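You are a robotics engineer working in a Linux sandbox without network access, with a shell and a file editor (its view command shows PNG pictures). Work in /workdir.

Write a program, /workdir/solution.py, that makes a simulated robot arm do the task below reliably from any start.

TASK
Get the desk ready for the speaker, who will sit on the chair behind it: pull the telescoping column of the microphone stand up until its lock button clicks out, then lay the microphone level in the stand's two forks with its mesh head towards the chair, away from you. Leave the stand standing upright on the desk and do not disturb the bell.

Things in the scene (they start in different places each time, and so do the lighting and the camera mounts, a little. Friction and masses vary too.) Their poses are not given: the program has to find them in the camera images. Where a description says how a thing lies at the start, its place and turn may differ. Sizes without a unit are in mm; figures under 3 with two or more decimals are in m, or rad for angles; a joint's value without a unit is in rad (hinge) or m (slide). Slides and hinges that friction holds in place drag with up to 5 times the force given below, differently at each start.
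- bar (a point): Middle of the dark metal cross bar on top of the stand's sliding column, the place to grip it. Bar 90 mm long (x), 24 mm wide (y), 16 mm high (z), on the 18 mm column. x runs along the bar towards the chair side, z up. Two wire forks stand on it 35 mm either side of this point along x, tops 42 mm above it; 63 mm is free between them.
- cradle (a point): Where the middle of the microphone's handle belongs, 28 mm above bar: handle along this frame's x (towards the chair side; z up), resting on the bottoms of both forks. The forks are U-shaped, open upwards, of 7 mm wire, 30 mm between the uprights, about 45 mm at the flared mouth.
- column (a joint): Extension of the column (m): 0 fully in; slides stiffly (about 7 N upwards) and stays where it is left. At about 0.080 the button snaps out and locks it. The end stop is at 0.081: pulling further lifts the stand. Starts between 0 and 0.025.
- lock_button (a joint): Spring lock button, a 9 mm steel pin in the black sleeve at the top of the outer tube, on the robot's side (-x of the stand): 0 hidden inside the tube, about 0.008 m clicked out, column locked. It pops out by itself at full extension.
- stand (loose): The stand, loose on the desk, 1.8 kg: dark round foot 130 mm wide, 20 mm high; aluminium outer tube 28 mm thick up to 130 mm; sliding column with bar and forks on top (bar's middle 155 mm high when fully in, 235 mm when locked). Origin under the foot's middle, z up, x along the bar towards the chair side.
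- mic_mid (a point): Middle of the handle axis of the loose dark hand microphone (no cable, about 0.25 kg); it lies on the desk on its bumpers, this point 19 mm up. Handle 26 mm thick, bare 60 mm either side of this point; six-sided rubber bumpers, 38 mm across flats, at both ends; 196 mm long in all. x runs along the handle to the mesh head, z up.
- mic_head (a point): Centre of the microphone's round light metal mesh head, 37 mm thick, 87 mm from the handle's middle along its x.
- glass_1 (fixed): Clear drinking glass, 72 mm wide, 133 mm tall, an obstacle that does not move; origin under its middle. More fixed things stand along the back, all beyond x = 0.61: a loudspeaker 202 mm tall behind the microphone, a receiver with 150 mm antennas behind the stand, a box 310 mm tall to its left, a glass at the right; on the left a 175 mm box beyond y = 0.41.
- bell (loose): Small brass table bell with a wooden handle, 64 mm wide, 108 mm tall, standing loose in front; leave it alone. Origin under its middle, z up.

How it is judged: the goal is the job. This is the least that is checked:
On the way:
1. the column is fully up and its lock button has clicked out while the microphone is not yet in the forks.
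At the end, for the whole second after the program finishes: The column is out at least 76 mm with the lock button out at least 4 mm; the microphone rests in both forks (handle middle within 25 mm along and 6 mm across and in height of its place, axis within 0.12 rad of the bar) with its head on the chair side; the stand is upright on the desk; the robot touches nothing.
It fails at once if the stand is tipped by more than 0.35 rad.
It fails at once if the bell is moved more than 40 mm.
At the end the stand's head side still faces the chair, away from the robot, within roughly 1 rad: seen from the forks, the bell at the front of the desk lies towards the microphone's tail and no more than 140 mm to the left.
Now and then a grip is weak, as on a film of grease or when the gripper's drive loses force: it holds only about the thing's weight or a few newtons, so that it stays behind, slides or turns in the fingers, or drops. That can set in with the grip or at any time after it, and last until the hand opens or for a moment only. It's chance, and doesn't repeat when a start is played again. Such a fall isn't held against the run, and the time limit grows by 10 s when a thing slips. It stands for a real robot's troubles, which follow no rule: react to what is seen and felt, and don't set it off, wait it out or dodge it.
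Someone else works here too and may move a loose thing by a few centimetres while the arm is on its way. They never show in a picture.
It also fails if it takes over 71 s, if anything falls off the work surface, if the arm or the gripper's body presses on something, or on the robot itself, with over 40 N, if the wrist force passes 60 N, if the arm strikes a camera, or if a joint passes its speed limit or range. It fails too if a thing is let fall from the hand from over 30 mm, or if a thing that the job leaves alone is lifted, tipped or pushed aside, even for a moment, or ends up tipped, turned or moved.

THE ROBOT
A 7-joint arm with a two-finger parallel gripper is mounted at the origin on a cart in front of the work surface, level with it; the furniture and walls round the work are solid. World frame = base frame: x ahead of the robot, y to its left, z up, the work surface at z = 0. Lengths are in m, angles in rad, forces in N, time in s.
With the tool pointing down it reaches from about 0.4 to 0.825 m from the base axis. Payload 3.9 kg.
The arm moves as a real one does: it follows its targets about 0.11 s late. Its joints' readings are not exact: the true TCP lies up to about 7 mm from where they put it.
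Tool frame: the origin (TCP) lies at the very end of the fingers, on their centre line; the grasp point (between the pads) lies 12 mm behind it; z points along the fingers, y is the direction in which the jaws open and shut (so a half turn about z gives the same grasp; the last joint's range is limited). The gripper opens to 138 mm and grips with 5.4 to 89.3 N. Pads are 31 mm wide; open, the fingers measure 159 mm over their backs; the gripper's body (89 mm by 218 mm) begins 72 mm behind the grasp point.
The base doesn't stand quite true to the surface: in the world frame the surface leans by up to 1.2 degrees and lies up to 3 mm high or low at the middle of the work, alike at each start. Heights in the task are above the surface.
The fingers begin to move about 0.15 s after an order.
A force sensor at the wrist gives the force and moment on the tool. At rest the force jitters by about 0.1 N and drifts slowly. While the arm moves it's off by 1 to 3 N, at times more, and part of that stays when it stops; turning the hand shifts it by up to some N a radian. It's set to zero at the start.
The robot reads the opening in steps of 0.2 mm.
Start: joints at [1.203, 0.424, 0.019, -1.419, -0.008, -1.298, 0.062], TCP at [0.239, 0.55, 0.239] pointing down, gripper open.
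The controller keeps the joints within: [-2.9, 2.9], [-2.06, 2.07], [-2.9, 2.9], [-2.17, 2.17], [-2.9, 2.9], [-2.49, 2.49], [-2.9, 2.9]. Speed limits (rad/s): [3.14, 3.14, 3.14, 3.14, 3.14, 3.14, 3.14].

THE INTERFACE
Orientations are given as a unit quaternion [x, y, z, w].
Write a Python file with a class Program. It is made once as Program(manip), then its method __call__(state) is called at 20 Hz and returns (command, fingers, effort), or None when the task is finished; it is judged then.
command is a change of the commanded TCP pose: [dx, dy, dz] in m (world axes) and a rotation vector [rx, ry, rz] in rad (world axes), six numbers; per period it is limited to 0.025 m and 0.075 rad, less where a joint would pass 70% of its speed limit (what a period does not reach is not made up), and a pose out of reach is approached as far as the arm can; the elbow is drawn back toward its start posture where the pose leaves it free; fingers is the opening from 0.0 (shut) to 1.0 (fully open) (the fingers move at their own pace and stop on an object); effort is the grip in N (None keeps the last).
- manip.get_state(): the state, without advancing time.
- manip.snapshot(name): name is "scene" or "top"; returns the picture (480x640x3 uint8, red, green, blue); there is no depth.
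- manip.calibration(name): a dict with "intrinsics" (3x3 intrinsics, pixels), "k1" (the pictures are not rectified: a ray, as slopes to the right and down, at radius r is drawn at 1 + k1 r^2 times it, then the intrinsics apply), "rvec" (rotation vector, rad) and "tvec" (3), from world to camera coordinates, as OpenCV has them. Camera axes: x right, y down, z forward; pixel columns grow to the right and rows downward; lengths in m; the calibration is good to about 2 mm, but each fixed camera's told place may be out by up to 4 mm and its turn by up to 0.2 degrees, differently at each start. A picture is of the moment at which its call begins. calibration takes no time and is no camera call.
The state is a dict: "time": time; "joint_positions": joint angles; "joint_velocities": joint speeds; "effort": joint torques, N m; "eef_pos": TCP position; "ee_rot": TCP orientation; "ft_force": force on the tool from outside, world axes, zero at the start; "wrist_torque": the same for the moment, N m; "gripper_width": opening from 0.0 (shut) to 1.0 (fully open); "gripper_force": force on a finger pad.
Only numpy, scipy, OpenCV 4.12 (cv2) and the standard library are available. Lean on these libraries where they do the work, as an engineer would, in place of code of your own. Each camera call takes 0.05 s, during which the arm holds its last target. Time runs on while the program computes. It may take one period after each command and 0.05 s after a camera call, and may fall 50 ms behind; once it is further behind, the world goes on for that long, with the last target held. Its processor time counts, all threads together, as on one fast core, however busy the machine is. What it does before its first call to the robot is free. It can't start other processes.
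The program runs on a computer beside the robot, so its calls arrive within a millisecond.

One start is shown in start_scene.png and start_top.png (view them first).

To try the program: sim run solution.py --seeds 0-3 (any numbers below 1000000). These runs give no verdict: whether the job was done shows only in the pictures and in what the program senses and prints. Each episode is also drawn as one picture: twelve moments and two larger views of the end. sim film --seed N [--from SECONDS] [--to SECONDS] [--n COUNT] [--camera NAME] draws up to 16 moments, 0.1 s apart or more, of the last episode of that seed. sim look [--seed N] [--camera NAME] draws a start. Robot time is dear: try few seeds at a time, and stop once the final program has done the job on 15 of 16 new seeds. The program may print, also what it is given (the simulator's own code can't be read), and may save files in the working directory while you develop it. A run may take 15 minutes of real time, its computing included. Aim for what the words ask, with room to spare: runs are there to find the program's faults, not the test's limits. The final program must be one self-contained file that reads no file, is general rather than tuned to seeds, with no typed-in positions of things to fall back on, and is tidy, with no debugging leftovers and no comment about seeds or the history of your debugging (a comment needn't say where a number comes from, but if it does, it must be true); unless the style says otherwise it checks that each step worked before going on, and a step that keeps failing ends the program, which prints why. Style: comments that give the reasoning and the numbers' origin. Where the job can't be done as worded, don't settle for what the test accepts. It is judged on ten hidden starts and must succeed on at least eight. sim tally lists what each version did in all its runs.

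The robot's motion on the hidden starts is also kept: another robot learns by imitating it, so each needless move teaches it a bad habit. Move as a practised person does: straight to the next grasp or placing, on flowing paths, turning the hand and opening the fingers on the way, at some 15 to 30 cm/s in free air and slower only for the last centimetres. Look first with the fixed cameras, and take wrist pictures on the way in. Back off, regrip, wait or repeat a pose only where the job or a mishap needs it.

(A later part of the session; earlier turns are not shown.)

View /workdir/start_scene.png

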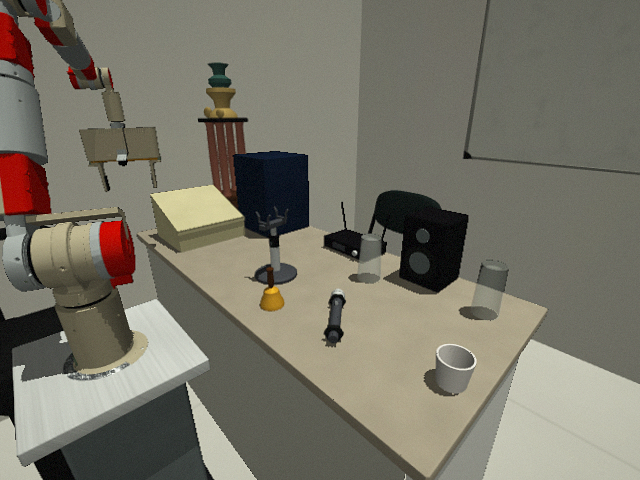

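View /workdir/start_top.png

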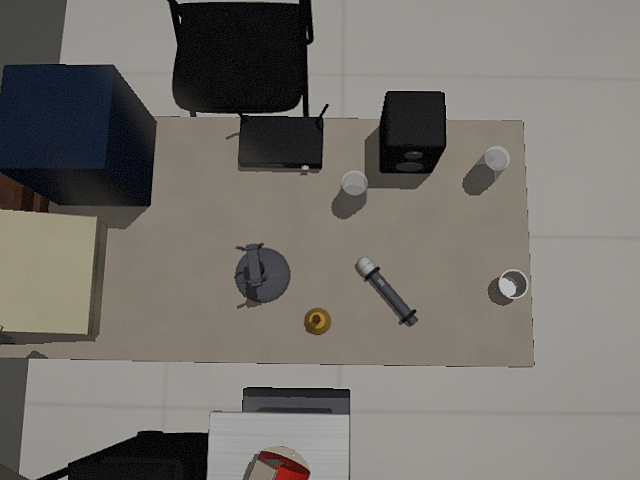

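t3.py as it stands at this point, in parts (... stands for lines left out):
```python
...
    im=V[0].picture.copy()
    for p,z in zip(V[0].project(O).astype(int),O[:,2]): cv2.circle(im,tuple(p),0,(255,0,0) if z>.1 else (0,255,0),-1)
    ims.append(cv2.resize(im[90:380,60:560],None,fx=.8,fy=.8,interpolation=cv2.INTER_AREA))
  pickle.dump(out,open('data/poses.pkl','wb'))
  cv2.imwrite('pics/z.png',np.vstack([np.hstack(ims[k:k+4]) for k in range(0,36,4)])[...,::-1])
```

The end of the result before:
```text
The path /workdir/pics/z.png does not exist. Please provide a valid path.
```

```bash
cd /workdir; export OMP_NUM_THREADS=1; sed -i 's/(red > 1.3 \* blue + 0.1)/(red > 1.2 * blue + 0.06)/; s/cv2.contourArea(skirt) < 130:       # a whole skirt covers 200 cells/cv2.contourArea(skirt) < 100:       # a whole skirt measures about 160 cells/' solution.py; python3 t3.py | cut -c1-130 | tail -1
```

View /workdir/pics/z.png

```text
35 [ 0.598  0.088 -0.001  0.547  0.024] 0.80 [ 0.511 -0.274  0.016  1.042] 0.93 [False False] 1623 [0.051 0.063] [0.01  0.091 0.38
```

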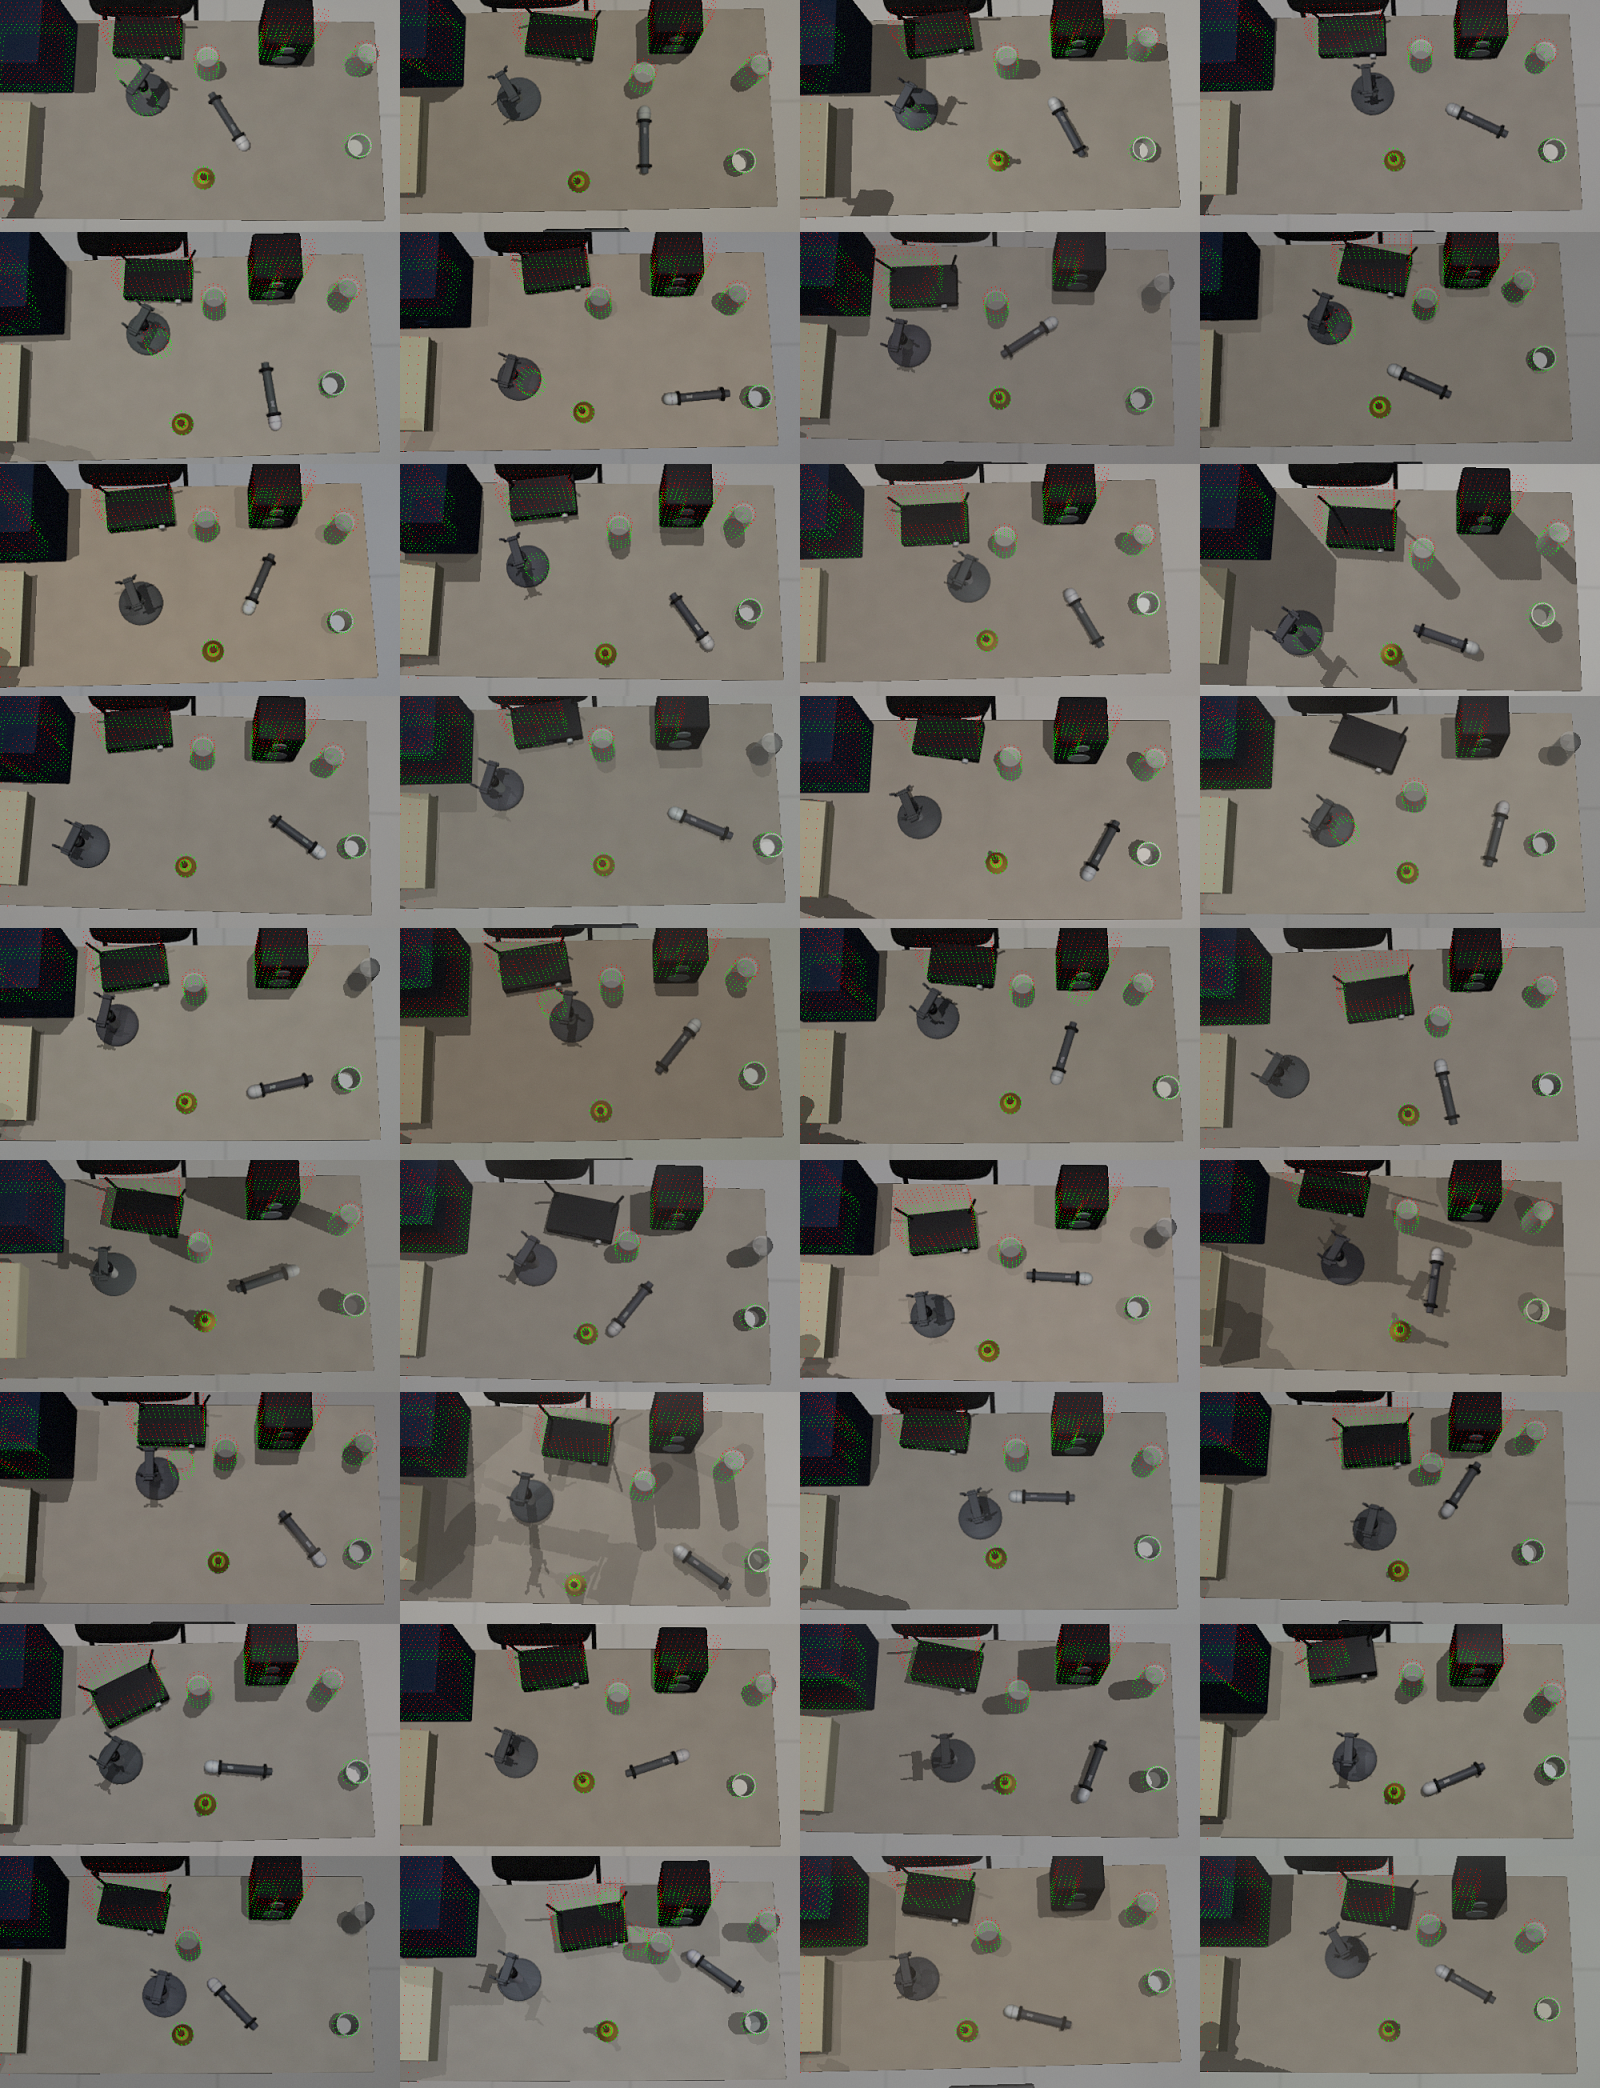

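```bash
cd /workdir; export OMP_NUM_THREADS=1; python3 - <<'E'
s=open('solution.py').read()
def rep(a,b):
    global s
    assert a in s,a
    s=s.replace(a,b)
rep("def find_fixtures(views):","def find_fixtures(views, stand):")
rep("        peaks = (scores == maximum_filter(scores, 15)) & (scores > 0.6)\n","        scores[np.linalg.norm(places - flat(stand), axis=2) < 0.1] = 0\n        peaks = (scores == maximum_filter(scores, 25)) & (scores > 0.6)\n")
rep("> 0.05 for other","> 0.06 for other")
rep("""    dark = colour[..., 0] < 0.33 * np.percentile(colour[..., 0], 80)
    blue = colour[..., 2] > 1.25 * colour[..., 0] + 5
    for mask, height in ((dark & ~blue, 0.202), (blue, 0.310)):
        mask = cv2.morphologyEx(mask.astype(np.uint8), cv2.MORPH_OPEN, np.ones((9, 9), np.uint8))
        for contour in cv2.findContours(cv2.dilate(mask, None), cv2.RETR_EXTERNAL, cv2.CHAIN_APPROX_NONE)[0]:
            points.append(walls(places[contour[::3, 0, 1], contour[::3, 0, 0]], height))
""","""    black, desk = np.percentile(red, [3, 80])
    dark = (red < black + 0.27 * (desk - black)) & (np.linalg.norm(places - flat(stand), axis=2) > 0.085)
    dark = cv2.morphologyEx(dark.astype(np.uint8), cv2.MORPH_OPEN, np.ones((7, 7), np.uint8))
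    for contour in cv2.findContours(cv2.dilate(dark, None), cv2.RETR_EXTERNAL, cv2.CHAIN_APPROX_NONE)[0]:
        footprint = places[contour[::3, 0, 1], contour[::3, 0, 0]]
        points.append(walls(footprint, 0.202))
        points.append(walls(footprint[footprint[:, 1] > 0.3], 0.310, 0.202))
""")
rep("colour = cv2.blur(sample(top.picture, top.project(places)), (3, 3)).astype(float)","red = cv2.blur(sample(top.picture, top.project(places)), (3, 3))[..., 0]")
rep("The blue box is 310 mm tall, nothing else over the loudspeaker's 202 mm.","The box on the left is 310 mm tall, nothing else over the loudspeaker's 202 mm.")
rep("def arm_solids(state, holding):","def arm_solids(state):")
rep(" + [HELD_MIC] * holding\n","\n")
rep("import gaussian_filter1d, maximum_filter","import maximum_filter")
rep("import namedtuple","import deque, namedtuple")
rep('''def disc(size):
    return cv2.getStructuringElement(cv2.MORPH_ELLIPSE, (size, size))


''','')
rep('''    def score(self):
        return self.scores(np.zeros((1, 3)))[0]

''','')
rep('''# The outlines use the''','''def agreement(outlines):
    """Share of the outlines' visible points that lie on edges; 0 if too few are visible to tell."""
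    strength, hidden = np.hstack([np.vstack(o.strength(o.pixels()[0][None], o.pixels()[1])) for o in outlines])
    return np.tanh(strength).sum() / (1 - hidden).sum() if hidden.mean() < 0.8 else 0.0


# The outlines use the''')
rep("np.mean([self.seen_in(view).score() for view in views])","agreement([self.seen_in(view) for view in views])")
rep("""    # Link offsets fitted to joint and TCP readings; the shoulder's height is from the pictures.
""","")
rep("[0, 0.067, 0.28]","[0, 0.067, SHOULDER]");rep("[0.015, -0.1, 0.5]","[0.015, -0.1, UPPER_ARM]");rep("0.385 * Z","WRIST * Z");rep("0.040, 0.385))]","0.040, WRIST))]")
rep("# Chosen.","""# The arm, roughly: links (and their sideways offsets in arm_solids) fitted to joint and TCP
# readings, the shoulder's height estimated. WRIST is from the wrist joint to the TCP.
SHOULDER, UPPER_ARM, FOREARM, WRIST = 0.28, 0.50, 0.392, 0.385

# Chosen.""")
s+='''

# ---------------------------------------------------------------------------------------------
# Planning

# How the hand holds the microphone: how far from the handle's middle towards the head, its tilt,
# and how far the fingertips reach past the handle's axis.
Grasp = namedtuple("Grasp", "offset pitch roll depth")
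UPRIGHT = Grasp(0.0, 0.0, 0.0, 0.011)


def wrist_demand(poses):
    """The last joint's angle and the shoulder-to-wrist distance for hand poses, with the elbow up."""
    hand = attitude(poses)
    reach = poses[..., :3] + hand.apply(WRIST * Z) - SHOULDER * Z
    distance = np.linalg.norm(reach, axis=-1, keepdims=True)
    bend = np.arccos(np.clip((distance ** 2 + FOREARM ** 2 - UPPER_ARM ** 2) / (2 * distance * FOREARM), -1, 1))
    forearm = hand.inv().apply(Rotation.from_rotvec(bend * unit(np.cross(Z, reach))).apply(reach))
    return azimuth(forearm), distance[..., 0]


def holding_pose(mic, grasp):
    """The hand pose that holds a microphone at (x, y, z, yaw) with a grasp."""
    pose = np.r_[mic[:3] + grasp.offset * heading(mic[3]), mic[3], grasp.pitch, grasp.roll]
    pose[:3] -= attitude(pose).apply(grasp.depth * Z)
    # Of the yaws a full turn apart, take the one that the last joint reaches without wrapping.
    reachable = azimuth(pose) - wrist_demand(pose)[0]
    pose[3] = reachable + wrap(pose[3] - reachable)
    return pose


def fits_between_forks(offset, pitch):
    """Whether a grasp leaves 10 mm or so between the 31 mm pads and forks 63 mm apart."""
    return (np.abs(offset) < 0.011) & (np.abs(pitch) < 0.31)


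def choose_grasp(mic, obstacles):
    """The most nearly upright and central grasp that is in reach and keeps the wide body clear."""
    pose = holding_pose(mic, UPRIGHT)
    least_reach = 0.43      # the elbow's limit of 2.17 rad
    if clearance(pose, hand_boxes(MIC_OPENING), obstacles)[0] > MARGIN and wrist_demand(pose)[1] > least_reach:
        return UPRIGHT
    offset, pitch, roll = grid(span(0.04, 0.01), span(0.6, 0.15), span(0.27, 0.09)).T
    # A tilt lowers a corner of the open fingers, so they cannot reach as far past the handle.
    corner = 0.0155 * np.abs(np.sin(pitch)) + (MIC_OPENING / 2 + 0.0105) * np.abs(np.sin(roll)) * np.cos(pitch)
    depth = np.minimum((MIC_AXIS - 0.001 - corner) / (np.cos(pitch) * np.cos(roll)), UPRIGHT.depth)
    poses = np.c_[mic[:3] + np.outer(offset, heading(mic[3])), np.full_like(roll, mic[3]), pitch, roll]
    poses[:, :3] -= depth[:, None] * attitude(poses).apply(Z)
    usable = (depth > 0.006) & (wrist_demand(poses)[1] > least_reach)
    room = np.zeros(len(poses))
    if usable.any():
        room[usable] = clearance(poses[usable], hand_boxes(MIC_OPENING), obstacles)
    if room.max() < 0.005:
        raise Failure("the microphone lies where the hand cannot reach it")
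    cost = (10 * np.abs(offset) + np.abs(pitch) + 1.5 * np.abs(roll) + 2 * ~fits_between_forks(offset, pitch)
            + 600 * np.maximum(MARGIN - room, 0) + 30 * np.maximum(1.5 * MARGIN - room, 0))
    best = cost.argmin()
    return Grasp(offset[best], pitch[best], roll[best], depth[best])


def free_spot(mic, grasp, obstacles):
    """The nearest pose on the desk where the held microphone can be laid and then gripped upright."""
    spots = flat(grid(np.arange(0.40, 0.64, 0.02), np.arange(-0.42, 0.30, 0.02)), MIC_AXIS)
    spots = spots[np.linalg.norm(spots, axis=1) > 0.46]
    for spot in spots[np.argsort(np.linalg.norm(spots - mic[:3], axis=1))]:
        poses = np.array([holding_pose(np.r_[spot, mic[3]], g) for g in (grasp, UPRIGHT)])
        if (wrist_demand(poses)[1].min() > 0.44
                and clearance(poses, hand_boxes(MIC_OPENING) + [mic_box(grasp)], obstacles).min() > 2 * MARGIN):
            return np.r_[spot, mic[3]]
    raise Failure("there is no free spot on the desk for the microphone")


def mic_box(grasp, droop=0.0):
    """A box about the TCP that holds the gripped microphone."""
    half = np.array([0.11 + abs(grasp.offset), 0.022, 0.022 + 0.1 * abs(np.sin(droop))])
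    return grasp.depth * Z - half, grasp.depth * Z + half


def backed_off(pose, distance):
    return shifted(pose, attitude(pose).apply(distance * Z))


def straight(start, goal):
    return np.linspace(start, goal, 12)


def flowing_path(start, rise, goal, descent, boxes, obstacles):
    """Hand poses that go out along the fingers, over the lowest clear arch, and in along the fingers."""
    a, b = backed_off(start, rise), backed_off(goal, descent)
    out, back = attitude(start).apply(Z), attitude(goal).apply(Z)
    u = np.linspace(0, 1, 61)
    # Room to spare on the way, where the arm cuts corners; the ends have what room they have.
    ends = clearance([a, b], boxes, obstacles) - 0.003
    scale = min(1.0, np.linalg.norm(b[:3] - a[:3]) / 0.2)
    best = (-np.inf, None)
    for first, last in sorted(grid([0.02, 0.07, 0.13, 0.2, 0.3], [0.04, 0.09, 0.15, 0.22, 0.3]) * scale, key=sum):
        handles = np.array([a[:3], a[:3] + first * out, b[:3] + last * back, b[:3]])
        points = BPoly(handles[:, None], [0, 1])(u)
        gone = np.r_[0, np.cumsum(np.linalg.norm(np.diff(points, axis=0), axis=1) + 1e-9)]
        share = np.interp(gone / gone[-1], u, BPoly(np.c_[[0, 0, 0.25, 0.5, 0.75, 1, 1]], [0, 1])(u))
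        arch = np.c_[points, a[3:] + np.outer(share, b[3:] - a[3:])]
        wanted = np.minimum(0.03, np.minimum(ends[0] + 0.12 * gone, ends[1] + 0.12 * (gone[-1] - gone)))
        spare = np.min(clearance(arch[::3], boxes, obstacles) - wanted[::3])
        if spare > best[0] + 0.002:
            best = (spare, arch)
        if spare > 0:
            break
    return np.vstack([straight(start, a), best[1], straight(b, goal)])


def timetable(path, end_speed):
    """The path as a function of time: at cruising speed, easing off in bends and towards the end."""
    path = path[np.r_[True, np.linalg.norm(np.diff(path, axis=0), axis=1) > 1e-7]]
    if len(path) < 3:
        return interp1d([0, PERIOD], path[[0, -1]], axis=0)
    steps = np.diff(path, axis=0) * np.repeat([1, 0.12], 3)     # a radian counts as 0.12 m
    length = np.linalg.norm(steps, axis=1)
    s = np.r_[0, np.cumsum(length)]
    # Beyond the last joint's range the elbow swings instead, some 2.5 times as fast as the hand turns.
    twist = np.abs(wrist_demand(path[1:])[0])
    turn_time = np.linalg.norm(np.diff(path[:, 3:], axis=0), axis=1) / np.where(twist > 2.8, 0.5, TURN_RATE)
    top = length / np.maximum(np.linalg.norm(steps[:, :3], axis=1) / CRUISE, turn_time)
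    bend = np.linalg.norm(np.diff(unit(steps), axis=0), axis=1) / (length[1:] + length[:-1]) * 2
    squared = np.r_[0, np.minimum(np.minimum(top[1:], top[:-1]) ** 2, ACCELERATION / (bend + 1e-9)), end_speed ** 2]
    gap = s[:, None] - s
    speed = np.sqrt(np.min(squared + ACCELERATION * np.where(gap > 0, 2 * gap, -gap), axis=1))
    return interp1d(np.r_[0, np.cumsum(2 * length / (speed[1:] + speed[:-1]))], path, axis=0)


# ---------------------------------------------------------------------------------------------
# Acting

MOVED, BUMPED, DROPPED, DROOPING = "a thing was moved", "the hand met something", "it dropped", "it turned in the grip"


class Program:
    def __init__(self, manip):
        self.manip = manip
        self.state = manip.get_state()
        self.target = np.r_[START_TCP, self.measured()[3], 0, 0]
        self.sent_position, self.sent_attitude = START_TCP.copy(), attitude(self.target)
        self.opening, self.effort = FULL_OPENING, MIC_GRIP
        self.forces = deque(maxlen=6)
        self.stand = self.mic = self.bell = self.fixtures = None
        self.felt_offset = np.zeros(4)      # the bar as the hand felt it, less as the cameras saw it
        self.grasp, self.droop = UPRIGHT, 0.0
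        self.steps = self.job()

    def __call__(self, state):
        self.state = state
        self.forces.append(np.array(state["ft_force"]))
        try:
            next(self.steps)
        except StopIteration:
            return None
        except Failure as reason:
            print(f"Giving up: {reason}.")
            return None
        move = limited(self.target[:3] - self.sent_position, MAX_STEP)
        turn = limited((attitude(self.target) * self.sent_attitude.inv()).as_rotvec(), MAX_TURN)
        self.sent_position += move
        self.sent_attitude = Rotation.from_rotvec(turn) * self.sent_attitude
        return np.r_[move, turn], self.opening / FULL_OPENING, self.effort

    def job(self):
        views = self.look()
        self.stand, self.mic, self.bell = find_stand(views), find_mic(views), find_bell(views[0])
        for name, found in (("stand", self.stand), ("microphone", self.mic), ("bell", self.bell)):
            if found is None:
                raise Failure(f"the {name} is not to be seen")
        self.fixtures = find_fixtures(views, self.stand.pose)
        yield from self.raise_column()
        yield from self.fetch_mic()
        print("The column is locked and the microphone lies in the forks.")

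    # ----- senses

    def measured(self):
        hand = Rotation.from_quat(self.state["ee_rot"]) * Rotation.from_rotvec(np.pi * X)
        return np.r_[self.state["eef_pos"], hand.as_euler("ZYX")]

    def width(self):
        return self.state["gripper_width"] * FULL_OPENING

    def resting_force(self):
        """The sensor's offset changes with every move, so it is taken afresh before each contact."""
        return np.median(self.forces, 0)

    def look(self, names=("top", "scene")):
        views = []
        for name in names:
            self.state = self.manip.get_state()
            views.append(View(name, self.manip.snapshot(name), self.manip.calibration(name), arm_solids(self.state)))
        return views

    def obstacles(self):
        return np.vstack([self.fixtures, self.bell, stand_points(self.stand.pose)])

    def look_round(self):
        """Take both pictures, and follow the stand and the bell if they have been moved."""
        views = self.look()
        if self.stand.has_moved(views):
            self.stand.search(views)
        bell = find_bell(views[0])
        self.bell = self.bell if bell is None else bell
        return views

    def bar(self):
        """(x, y, z, yaw) of the bar's middle as the arm reckons it."""
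        return shifted(self.stand.pose[:4], (BAR_LOW + self.stand.pose[4]) * Z) + self.felt_offset

    def mic_in_hand(self):
        """(x, y, z, yaw) of the microphone if it has stayed as it was gripped."""
        hand = self.measured()
        return shifted(backed_off(hand, self.grasp.depth), -self.grasp.offset * heading(hand[3]))[:4]

    def report(self, mishap):
        print(f"{self.state['time']:.1f} s: {mishap}")

    # ----- moves

    def wait(self, seconds):
        end = self.state["time"] + seconds
        while self.state["time"] < end - 1e-3:
            yield

    def follow(self, path, watch=None, carrying=False, end_speed=0.0):
        """Run along a path; returns None at its end, or the mishap that stopped it.

        watch is given a side picture three times a second and returns a mishap or None.
        """
        table = timetable(path, end_speed)
        end, t, pace, mishap = table.x[-1], 0.0, 1.0, None
        clock = self.manip.get_state()["time"] - PERIOD
        # The last picture is timed so that the hand can still stop short of its goal.
        pictures = list(np.arange(end - 0.45, max(end - 2.0, 0.2), -0.35)) if watch else []
        while t < end and pace > 0:
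            if np.linalg.norm(self.forces[-1] - self.forces[0]) > 10 and t > 0.4:
                self.target[:3] = backed_off(self.measured(), 0.002)[:3]
                yield
                return BUMPED
            if carrying and self.width() < 0.018:
                mishap = DROPPED
            if pictures and t >= pictures[-1] and not mishap:
                pictures.pop()
                mishap = watch(self.look(["scene"]))
            if mishap:
                pace -= 0.25
            now = self.manip.get_state()["time"]
            t, clock = min(t + pace * min(now - clock, 2 * PERIOD), end), now
            self.target = table(t)
            yield
        return mishap

    def path_to(self, goal, rise, descent, carrying=False):
        aside = attitude(goal).inv().apply(self.target[:3] - goal[:3])[:2]
        if np.linalg.norm(aside) < 0.012 and abs(self.target[3] - goal[3]) < 0.25:
            return straight(self.target, goal)
        boxes = hand_boxes(max(self.opening, 0.026)) + [mic_box(self.grasp, self.droop)] * carrying
        return flowing_path(self.target, rise, goal, descent, boxes, self.obstacles())

    def way_out(self):
        """How far the hand must go straight up before it is clear of the forks or of the desk's things."""
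        bar = self.bar()
        near_stand = np.linalg.norm(self.target[:2] - bar[:2]) < 0.07 and self.target[2] > bar[2] - 0.04
        return max((bar[2] + FORK_TOP + 0.010 if near_stand else 0.045) - self.target[2], 0.0)

    def back_off(self, distance):
        yield from self.follow(straight(self.target, backed_off(self.target, distance)))

    def feel_down(self, height, beyond, force, give=np.zeros(3)):
        """Sink towards a height, and at most so far beyond it, until something bears that force.

        On the way the hand gives in to a push along the direction give. Returns whether it touched.
        """
        zero = self.resting_force()
        while self.measured()[2] > height - beyond and self.target[2] > height - beyond - 0.012:
            push = self.forces[-1] - zero
            if push[2] > force:
                self.target[2] = self.measured()[2]
                return True
            sideways = push @ give
            self.target[:3] += give * np.clip(0.0005 * (sideways - np.clip(sideways, -1.5, 1.5)), -0.0015, 0.0015)
            self.target[2] -= PERIOD * np.clip(2 * (self.target[2] - height), 0.02, 0.06)
            yield
        return False

    def close(self, effort, thickness):
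        """Close gently, then grip; returns whether a thing of that thickness is between the pads."""
        self.opening, self.effort = 0.0, 2 * LIGHT_GRIP
        deadline = self.state["time"] + 1.0
        while self.state["time"] < deadline:
            yield
            if self.width() < thickness + 0.012:
                self.effort = effort
            if self.width() < thickness + 0.002 and self.state["gripper_force"] > LIGHT_GRIP:
                break
        return abs(self.width() - thickness) < 0.004

    def release(self, opening):
        self.opening, self.effort = opening, MIC_GRIP
        deadline = self.state["time"] + 1.0
        while self.width() < opening - 0.022 and self.state["time"] < deadline:
            yield

    # ----- the column

    def raise_column(self):
        for _ in range(ATTEMPTS):
            yield from self.reach_bar()
            zero = self.resting_force()
            locked = False
            if (yield from self.close(BAR_GRIP, 0.024)):
                drag = yield from self.pull(zero)
                locked = drag is not None and (yield from self.lean_on_lock(zero, drag))
            felt = shifted(self.measured()[:4], PAD_DEPTH * Z)
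            self.target[2] = self.measured()[2]
            self.opening = BAR_OPENING
            yield
            views = self.look()         # while the fingers open
            if locked:
                self.stand.pose[4], self.stand.slack[4] = STROKE, 0.0005
                self.stand.update(views)
                self.felt_offset = felt - self.bar()
                if self.mic.has_moved(views):
                    self.mic.search(views)
                yield from self.release(BAR_OPENING)
                return
            self.report("the column is not locked yet; gripping it again")
            self.stand.update(views)
            x, y, z, yaw, extension = self.stand.pose
            self.stand.pose = find_crown(views, np.r_[x, y, z], self.stand.bias, yaw + span(0.08, 0.04),
                                         np.clip(extension + span(0.016, 0.002), 0, STROKE))
            yield from self.release(BAR_OPENING)
        raise Failure("the column does not lock")

    def reach_bar(self):
        self.opening = BAR_OPENING
        for attempt in range(ATTEMPTS):
            goal = np.r_[shifted(self.bar(), -PAD_DEPTH * Z), 0, 0]
            path = self.path_to(goal, self.way_out(), PAD_DEPTH + FORK_TOP + 0.012)
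            mishap = yield from self.follow(path, self.watch_stand)
            if not mishap:
                return
            self.report(f"on the way to the bar {mishap}")
            if mishap == BUMPED:
                yield from self.back_off(0.03)
            self.stand.search(self.look())
        raise Failure("the hand does not get to the bar")

    def watch_stand(self, views):
        return MOVED if self.stand.has_moved(views) else None

    def pull(self, zero):
        """Pull the column to its end stop; returns its drag, or None if the bar slips.

        The column was measured to drag with some 16.3 N, only 1.3 N less than the stand weighs.
        So the end shows as a small step in the pull, just after a dip as the button snaps out.
        """
        start, stroke = self.measured()[2], STROKE - self.stand.pose[4]
        self.target[2] = max(self.target[2], start)
        sliding, pulls, speed, slack_periods = [], [], 0.02, 0
        while self.target[2] < start + stroke + 0.025:
            to_go = max(start + stroke - 0.004 - self.target[2], 0)
            speed = min(speed + 0.4 * PERIOD, 0.10, np.sqrt(0.02 ** 2 + 0.4 * to_go))
            self.target[2] += speed * PERIOD
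            yield
            risen, pull = self.measured()[2] - start, zero[2] - self.forces[-1][2]
            if 0.004 < risen < stroke - 0.006:
                sliding.append(pull)
            drag = np.median(sliding) if len(sliding) > 3 else 16.3
            slack_periods = slack_periods + 1 if risen > 0.004 and pull < max(0.5 * drag, 4.0) else 0
            if slack_periods > 4 or self.width() < 0.018:
                return None
            if not slack_periods:
                self.stand.pose[4] = np.clip(STROKE - stroke + risen, 0, STROKE)
            if risen > stroke - 0.006:
                pulls.append(pull)
                snapped = min(pulls) < drag - 1.0 or risen > stroke + 0.003
                if (snapped and np.mean(pulls[-2:]) > drag + 0.7) or risen > stroke + 0.010:
                    break
            if pull > 30:
                break
        return drag

    def lean_on_lock(self, zero, drag):
        """Give the stand its weight back and lean on the bar: only a locked column bears more than its drag."""
        top, landed = self.measured()[2], None
        self.target[2] = top - 0.002
        while self.target[2] > top - STROKE - 0.02:
            yield
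            push, height = self.forces[-1][2] - zero[2], self.measured()[2]
            if landed is None and push > -3:
                landed = height
            if push > drag + 1:
                return True
            if landed is not None and height < landed - 0.004:
                break
            self.target[2] -= 0.02 * PERIOD
        return False

    # ----- the microphone

    def fetch_mic(self):
        for _ in range(ATTEMPTS + 1):
            yield from self.reach_mic()
            if not (yield from self.close(MIC_GRIP, 0.026)):
                mishap = "the fingers missed it"
            elif fits_between_forks(self.grasp.offset, self.grasp.pitch):
                mishap = yield from self.lay_in_forks()
            else:
                mishap = "it lay too close to something for a grip that fits the forks"
                yield from self.lay_on_desk()
            if mishap == DROOPING:
                yield from self.lay_on_desk()
            yield from self.release(MIC_OPENING)
            if np.linalg.norm(self.target[:2] - self.bar()[:2]) < 0.05:
                yield from self.back_off(self.way_out() + 0.025)
                if self.mic_is_in_forks(self.look_round()):
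                    return
            self.report(f"picking the microphone up again: {mishap or 'it is not in the forks'}")
            yield from self.find_mic_again()
        raise Failure("the microphone does not get into the forks")

    def reach_mic(self):
        self.opening, self.droop = MIC_OPENING, 0.0
        for _ in range(ATTEMPTS):
            self.grasp = choose_grasp(self.mic.pose, self.obstacles())
            goal = holding_pose(self.mic.pose, self.grasp)
            # Tilted fingers have no height to spare, so they find the desk by touch.
            by_touch = self.grasp.depth < UPRIGHT.depth or abs(self.grasp.pitch) + 2.5 * abs(self.grasp.roll) > 0.25
            path = self.path_to(shifted(goal, 0.006 * by_touch * Z), self.way_out(), 0.045)
            mishap = yield from self.follow(path, self.watch_mic, end_speed=0.02 * by_touch)
            if mishap == BUMPED and self.measured()[2] < goal[2] + 0.010:
                return      # that was the desk
            if not mishap:
                if by_touch and (yield from self.feel_down(goal[2], UPRIGHT.depth - self.grasp.depth, 3.5)):
                    self.target[2] += 0.001
                return
            self.report(f"on the way to the microphone {mishap}")
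            if mishap == BUMPED:
                yield from self.back_off(0.04)
            yield from self.find_mic_again()
        raise Failure("the hand does not get to the microphone")

    def watch_mic(self, views):
        return MOVED if self.mic.has_moved(views) else None

    def find_mic_again(self):
        """Look near its last place, then all over the desk, then with the arm out of the way."""
        views = self.look_round()
        self.mic.update(views)
        if self.mic.score(views) > 0.75 and all(
                head_stands_out(view, shifted(self.mic.pose, self.mic.bias[view.name])) for view in views):
            return
        yield from self.wait(0.3)       # a fallen microphone rolls for a moment
        for lookout in (None, (0.42, 0.30, 0.40), (0.30, 0.45, 0.40)):
            if lookout:
                yield from self.follow(self.path_to(np.r_[lookout, self.bar()[3], 0, 0], self.way_out(), 0.0))
            found = find_mic(self.look_round())
            if found:
                self.mic = found
                return
        raise Failure("the microphone is not to be seen on the desk")

    def watch_load(self, views):
        """Watch both the microphone in the hand and the stand that it is going to."""
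        mic = shifted(self.mic_in_hand(), self.stand.bias["scene"])
        level = find_raised_mic(views[0], mic, span(0.15, 0.15))[0]
        if level < 0.7:
            score, pitch, _ = find_raised_mic(views[0], mic, np.outer([1, -1], np.arange(0.3, 1.3, 0.15)).ravel())
            if score > max(level + 0.1, 0.65):
                self.droop = pitch
                return DROOPING
        return self.watch_stand(views)

    def lay_in_forks(self):
        """Carry the microphone to the stand and lower it until the forks bear it; returns a mishap or None."""
        for _ in range(ATTEMPTS):
            cradle = shifted(self.bar(), CRADLE * Z)
            # The round handle lets the hand roll upright. An off-centre grip is shared out between
            # the fingers' room in the forks and the microphone's place.
            goal = holding_pose(cradle, self.grasp._replace(offset=self.grasp.offset / 2, roll=0.0))
            # 30 mm up, the handle is still just clear of the forks' tips.
            path = self.path_to(shifted(goal, 0.03 * Z), self.way_out(), 0.02, carrying=True)
            mishap = yield from self.follow(path, self.watch_load, carrying=True, end_speed=0.06)
            if mishap in (DROPPED, DROOPING):
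                return mishap
            if not mishap:
                touched = yield from self.feel_down(goal[2], 0.012, 5.0, heading(cradle[3] + np.pi / 2))
                if self.width() < 0.018:
                    return DROPPED
                if touched and self.measured()[2] < goal[2] + 0.012:
                    return None
                mishap = "the forks were not where they were expected"
            self.report(f"on the way to the forks {mishap}")
            if mishap != MOVED:
                yield from self.back_off(self.way_out() + 0.02)
            self.stand.search(self.look())
        yield from self.lay_on_desk()
        yield from self.release(MIC_OPENING)
        raise Failure("the microphone does not go down into the forks")

    def lay_on_desk(self):
        """Put the microphone down where it can be gripped properly."""
        spot = free_spot(self.mic_in_hand(), self.grasp, self.obstacles())
        goal = holding_pose(spot, self.grasp)
        above = shifted(goal, (0.012 + 0.1 * abs(np.sin(self.droop))) * Z)
        path = self.path_to(above, min(self.way_out(), 0.015), 0.005, carrying=True)
        if not (yield from self.follow(path, carrying=True, end_speed=0.03)):
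            if self.droop:
                self.effort = LIGHT_GRIP        # lets the desk turn it level between the pads
            yield from self.feel_down(goal[2], 0.004, 8.0)
        self.mic.pose = spot

    def mic_is_in_forks(self, views):
        cradle = shifted(self.stand.pose[:4], (BAR_LOW + STROKE + CRADLE) * Z)
        along = np.outer(span(0.03, 0.003), heading(cradle[3]))

        def outline(view, pose):
            return mic_outline(view, pose, pose[4], EITHER)

        def outlines(pose):
            return [outline(view, shifted(pose, self.stand.bias[view.name])) for view in views]

        pose = np.r_[cradle[:3], self.bar()[3], 0.0]
        pose[:3] += along[np.argmax(sum(o.scores(along) for o in outlines(pose)))]
        pose = fit(outline, views, pose, [0.005, 0.005, 0.005, 0.05, 0.1], self.stand.bias)[0]
        error = Rotation.from_rotvec(-cradle[3] * Z).apply(pose[:3] - cradle[:3])
        return (agreement(outlines(pose)) > 0.6 and np.all(np.abs(error) < [0.025, 0.009, 0.007])
                and abs(pose[4]) < 0.12)
'''
open('solution.py','w').write(s)
E
cat > devtail.py <<'E'

import pickle as _pk, time as _tm
np.set_printoptions(precision=4,suppress=True,linewidth=200)
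_P=Program
_fit=fit
_last={}
def fit(*a):
    r=_fit(*a);_last['fit']=r;return r
_ag=agreement
def agreement(o):
    r=_ag(o);_last['ag']=r;return r
class Program(_P):
    def __init__(s,m):
        s.L=[];s.V=[];s.E=[];super().__init__(m);s.key=int(abs(m.calibration('top')['tvec'][0])*1e7);print('key',s.key)
    def __call__(s,st):
        r=super().__call__(st)
        s.L.append(np.r_[st['time'],s.target,st['eef_pos'],st['ft_force'],st['gripper_width']*138,st['gripper_force'],st['joint_positions'],st['wrist_torque'],s.measured()[3:]])
        if r is None: _pk.dump((np.array(s.L),s.V),open(f'/workdir/data/r_{s.key}.pkl','wb'))
        return r
    def look(s,names=("top","scene")):
        V=super().look(names)
        for v in V: s.V.append((s.state,v.name,v.picture,s.m_cal(v.name),s.stand and (s.stand.pose.copy(),s.stand.bias),s.mic and (s.mic.pose.copy(),s.mic.bias),s.mic_in_hand()))
        return V
    def m_cal(s,n): return s.manip.calibration(n)
    def pull(s,z):
        z0,e=s.measured()[2],s.stand.pose[4];r=yield from super().pull(z)
        print('  %.1f pull'%s.state['time'],'ext0 %.1f end %.1f'%(e*1e3,(e+s.measured()[2]-z0)*1e3),'drag',r and round(r,1),end='; ');return r
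    def lean_on_lock(s,z,d):
        n=len(s.L);r=yield from super().lean_on_lock(z,d);print('lock',r,'lifted %.1f'%((max(l[9] for l in s.L[n:])-s.measured()[2])*1e3));return r
    def reach_mic(s):
        yield from super().reach_mic()
        print('  %.1f at mic'%s.state['time'],s.mic.pose,np.array(s.grasp),'felt',s.felt_offset)
    def feel_down(s,h,*a):
        x=s.target.copy();r=yield from super().feel_down(h,*a);print('  %.1f feel'%s.state['time'],r,'dz %.1f'%((s.measured()[2]-h)*1e3),'xy',np.round((s.measured()-x)[:2]*1e3,1),'give',np.round((s.target-x)[:2]*1e3,1));return r
    def mic_is_in_forks(s,V):
        r=super().mic_is_in_forks(V);p=_last['fit'][0];c=s.stand.pose
        print('  in forks',r,'ag %.2f'%_last['ag'],np.round(Rotation.from_rotvec(-c[3]*Z).apply(p[:3]-c[:3]-.264*Z)*1e3,1),'yaw %.3f pitch %.3f'%(p[3]-c[3],p[4]));return r
E
cat > go.sh <<'E'
#!/bin/bash
cat solution.py devtail.py $2 > dev.py; sim run dev.py --seeds $1 > out.txt
python3 - <<'P'
import re,os
t=open('out.txt').read()
for s,k in re.findall(r'seed (\d+): .*?key (\d+)',t,re.S):
    if os.path.exists(f'data/r_{k}.pkl'): os.rename(f'data/r_{k}.pkl',f'data/run{s}.pkl')
P
grep -vE "key|printed:|drawn" out.txt | sed 's/peaks (.*)://'; grep drawn out.txt | tail -1
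E
chmod +x go.sh; python3 - <<'E'
from solution import *
import pickle,time
np.set_printoptions(precision=3,suppress=True)
import subprocess;subprocess.run('python3 t3.py >/dev/null',shell=True)
for i,(s,m,O) in enumerate(pickle.load(open('data/poses.pkl','rb'))):
    s2=s.copy();s2[4]=.081;O2=np.vstack([O,stand_points(s2)]);t=time.time();g=choose_grasp(m,O2);T=[time.time()-t];h=holding_pose(m,g)
    B=hand_boxes(.06);out=[]
    for a,r,b,d,bx,o in((np.r_[START_TCP,1.16,0,0],0,np.r_[s[:2],.143+s[4],s[3],0,0],.066,B,np.vstack([O,stand_points(s)])),(np.r_[s[:2],.224,s[3],0,0],.064,h,.045,B,O2),(h,.037,np.r_[s[:2],.283,s[3],g.pitch,0],.02,hand_boxes(.026)+[mic_box(g)],O2)):
        t=time.time();p=flowing_path(a,r,b,d,bx,o);tt=timetable(p,0);T+=[time.time()-t];out+=[tt.x[-1],p[:,2].max(),clearance(p[12:-12],bx,o).min()]
    print(i,np.array(g),clearance(h,B,O2),np.array(out),np.array(T))
E
```

```bash
cd /workdir; ./go.sh 0-3
```

```text
0 [0.    0.    0.    0.011] [0.038] [3.598 0.26  0.012 3.383 0.344 0.01  2.915 0.322 0.013] [0.001 0.002 0.012 0.023]
1 [0.    0.    0.    0.011] [0.084] [3.303 0.253 0.012 3.459 0.319 0.01  3.183 0.322 0.014] [0.    0.001 0.005 0.023]
2 [0.    0.    0.    0.011] [0.083] [3.203 0.254 0.012 3.694 0.318 0.01  3.424 0.319 0.014] [0.    0.001 0.005 0.003]
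3 [0.    0.    0.    0.011] [0.093] [3.814 0.253 0.012 3.177 0.322 0.01  3.025 0.341 0.014] [0.    0.001 0.006 0.006]
4 [0.    0.    0.    0.011] [0.042] [3.662 0.254 0.012 3.862 0.318 0.01  3.483 0.321 0.014] [0.    0.001 0.005 0.004]
5 [0.    0.    0.    0.011] [0.048] [2.99  0.251 0.012 3.869 0.302 0.01  3.683 0.319 0.014] [0.    0.001 0.003 0.002]
6 [0.04  0.3   0.18  0.007] [0.023] [3.068 0.25  0.012 3.427 0.305 0.01  3.105 0.322 0.   ] [0.007 0.001 0.006 0.008]
7 [0.    0.    0.    0.011] [0.026] [3.531 0.253 0.012 3.282 0.318 0.01  3.023 0.341 0.014] [0.    0.001 0.006 0.007]
8 [0.    0.    0.    0.011] [0.069] [3.288 0.252 0.012 3.953 0.319 0.01  3.548 0.346 0.014] [0.    0.001 0.004 0.008]
9 [0.    0.    0.    0.011] [0.034] [3.289 0.256 0.012 4.207 0.318 0.01  3.829 0.321 0.014] [0.    0.001 0.005 0.005]
10 [0.    0.    0.    0.011] [0.041] [3.731 0.251 0.012 3.393 0.318 0.01  3.013 0.321 0.014] [0.    0.001 0.005 0.004]
11 [0.    0.    0.    0.011] [0.056] [2.877 0.251 0.012 3.539 0.318 0.01  3.253 0.341 0.014] [0.    0.001 0.004 0.004]
12 [0.    0.    0.    0.011] [0.08] [2.75  0.255 0.012 4.159 0.302 0.01  3.954 0.319 0.014] [0.    0.001 0.003 0.002]
13 [0.    0.    0.    0.011] [0.075] [3.171 0.25  0.012 4.218 0.3   0.01  3.914 0.319 0.014] [0.    0.001 0.003 0.003]
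14 [0.    0.    0.    0.011] [0.027] [3.167 0.25  0.012 5.522 0.319 0.01  5.154 0.319 0.014] [0.    0.001 0.005 0.002]
15 [0.    0.    0.    0.011] [0.026] [3.21  0.253 0.012 3.748 0.319 0.01  3.476 0.319 0.014] [0.    0.001 0.004 0.002]
16 [0.    0.    0.    0.011] [0.071] [3.278 0.259 0.012 3.836 0.302 0.01  3.653 0.319 0.014] [0.    0.001 0.004 0.003]
17 [0.    0.    0.    0.011] [0.082] [3.804 0.252 0.012 3.231 0.319 0.01  3.086 0.337 0.014] [0.    0.001 0.005 0.005]
18 [0.    0.    0.    0.011] [0.057] [3.527 0.252 0.012 4.57  0.318 0.01  3.967 0.33  0.014] [0.    0.001 0.006 0.013]
19 [0.    0.    0.27  0.007] [0.024] [2.834 0.253 0.012 3.819 0.318 0.01  3.404 0.324 0.01 ] [0.003 0.001 0.004 0.006]
20 [0.    0.    0.    0.011] [0.074] [3.215 0.253 0.012 3.642 0.319 0.01  3.373 0.319 0.014] [0.    0.001 0.005 0.002]
21 [0.    0.    0.    0.011] [0.043] [3.476 0.258 0.012 3.984 0.305 0.01  3.655 0.322 0.014] [0.    0.001 0.005 0.01 ]
22 [0.    0.    0.    0.011] [0.027] [3.072 0.257 0.012 3.338 0.305 0.01  3.09  0.321 0.009] [0.    0.001 0.006 0.004]
23 [0.    0.    0.    0.011] [0.063] [3.53  0.258 0.012 3.023 0.322 0.01  2.878 0.341 0.014] [0.    0.001 0.006 0.006]
24 [0.    0.    0.    0.011] [0.064] [3.66  0.257 0.012 3.907 0.318 0.01  3.531 0.321 0.014] [0.    0.001 0.005 0.004]
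25 [0.    0.    0.    0.011] [0.034] [3.361 0.255 0.012 3.92  0.302 0.01  3.727 0.319 0.014] [0.    0.001 0.003 0.002]
26 [ 0.    -0.15   0.     0.011] [0.021] [3.736 0.255 0.012 2.924 0.328 0.01  2.764 0.345 0.007] [0.02  0.001 0.008 0.009]
Traceback (most recent call last):
  File "/workdir/t3.py", line 10, in <module>
    T=[time.time()];V=load(i);T+=[time.time()]
                      ~~~~^^^
  File "/workdir/t3.py", line 6, in load
    return [View(n,d[n],d[n+'_cal'],arm_solids(d['state'],False)) for n in ('top','scene')]
                                    ~~~~~~~~~~^^^^^^^^^^^^^^^^^^
TypeError: arm_solids() takes 1 positional argument but 2 were given
Traceback (most recent call last):
  File "<stdin>", line 6, in <module>
  File "/workdir/solution.py", line 589, in choose_grasp
    raise Failure("the microphone lies where the hand cannot reach it")
solution.Failure: the microphone lies where the hand cannot reach it
```

```text
seed 0: ran (19.09 s, 1.04 s of it while the program computed)
   {'wrist_N': 18.66, 'joint_speed': 0.66}
    3.5 s: on the way to the bar the hand met something
      7.3 pull ext0 27.3 end 84.7 drag 16.2; lock True lifted 5.6
    10.1 s: on the way to the microphone a thing was moved
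      12.2 at mic [ 0.5552 -0.1284  0.0194 -2.5847] [0.    0.    0.    0.011] felt [ 0.0008  0.001  -0.0029  0.0676]
      16.6 feel True dz -1.8 xy [ 2.2 -3.8] give [0. 0.]
      in forks True ag 0.78 [11.2 -1.7 -0.9] yaw 0.074 pitch 0.004
    The column is locked and the microphone lies in the forks.
seed 1: ran (23.33 s, 3.28 s of it while the program computed)
   {'wrist_N': 18.66, 'joint_speed': 0.19}
      5.6 pull ext0 13.0 end 81.8 drag 15.0; lock True lifted 5.1
      10.1 at mic [ 0.4498 -0.202   0.0192 -0.0267] [0.    0.    0.    0.011] felt [-0.0012  0.0011 -0.0052  0.0789]
      14.6 feel True dz 2.5 xy [0.1 0.4] give [0. 0.]
      in forks False ag 0.56 [17.9  2.7 -2.6] yaw 0.107 pitch 0.005
    15.7 s: picking the microphone up again: it is not in the forks
    Giving up: the microphone is not to be seen on the desk.
seed 2: ran (39.08 s, 8.12 s of it while the program computed)
   {'wrist_N': 18.08, 'joint_speed': 0.42}; upsets: ['mic was moved 19 mm at 9.4 s']
      6.0 pull ext0 13.6 end 83.5 drag 15.8; lock True lifted 4.2
    9.8 s: on the way to the microphone a thing was moved
    11.1 s: on the way to the microphone a thing was moved
    21.1 s: on the way to the microphone a thing was moved
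    31.3 s: on the way to the microphone a thing was moved
    Giving up: the hand does not get to the microphone.
seed 3: ran (19.71 s, 2.41 s of it while the program computed)
   {'wrist_N': 18.92, 'joint_speed': 0.46}; upsets: ['mic was moved 25 mm at 9.1 s']
      6.3 pull ext0 11.9 end 82.5 drag 15.9; lock True lifted 5.3
    9.5 s: on the way to the microphone a thing was moved
      13.0 at mic [ 0.5073 -0.275   0.0184  1.1037] [0.    0.    0.    0.011] felt [-0.0008  0.0054 -0.0053 -0.0617]
      17.3 feel True dz 1.4 xy [0.3 0.3] give [0. 0.]
      in forks True ag 0.79 [10.3  1.8 -3.6] yaw -0.069 pitch -0.003
    The column is locked and the microphone lies in the forks.
4 run
seed 3 drawn, picture: /workdir/pics/film_47_3.png
```

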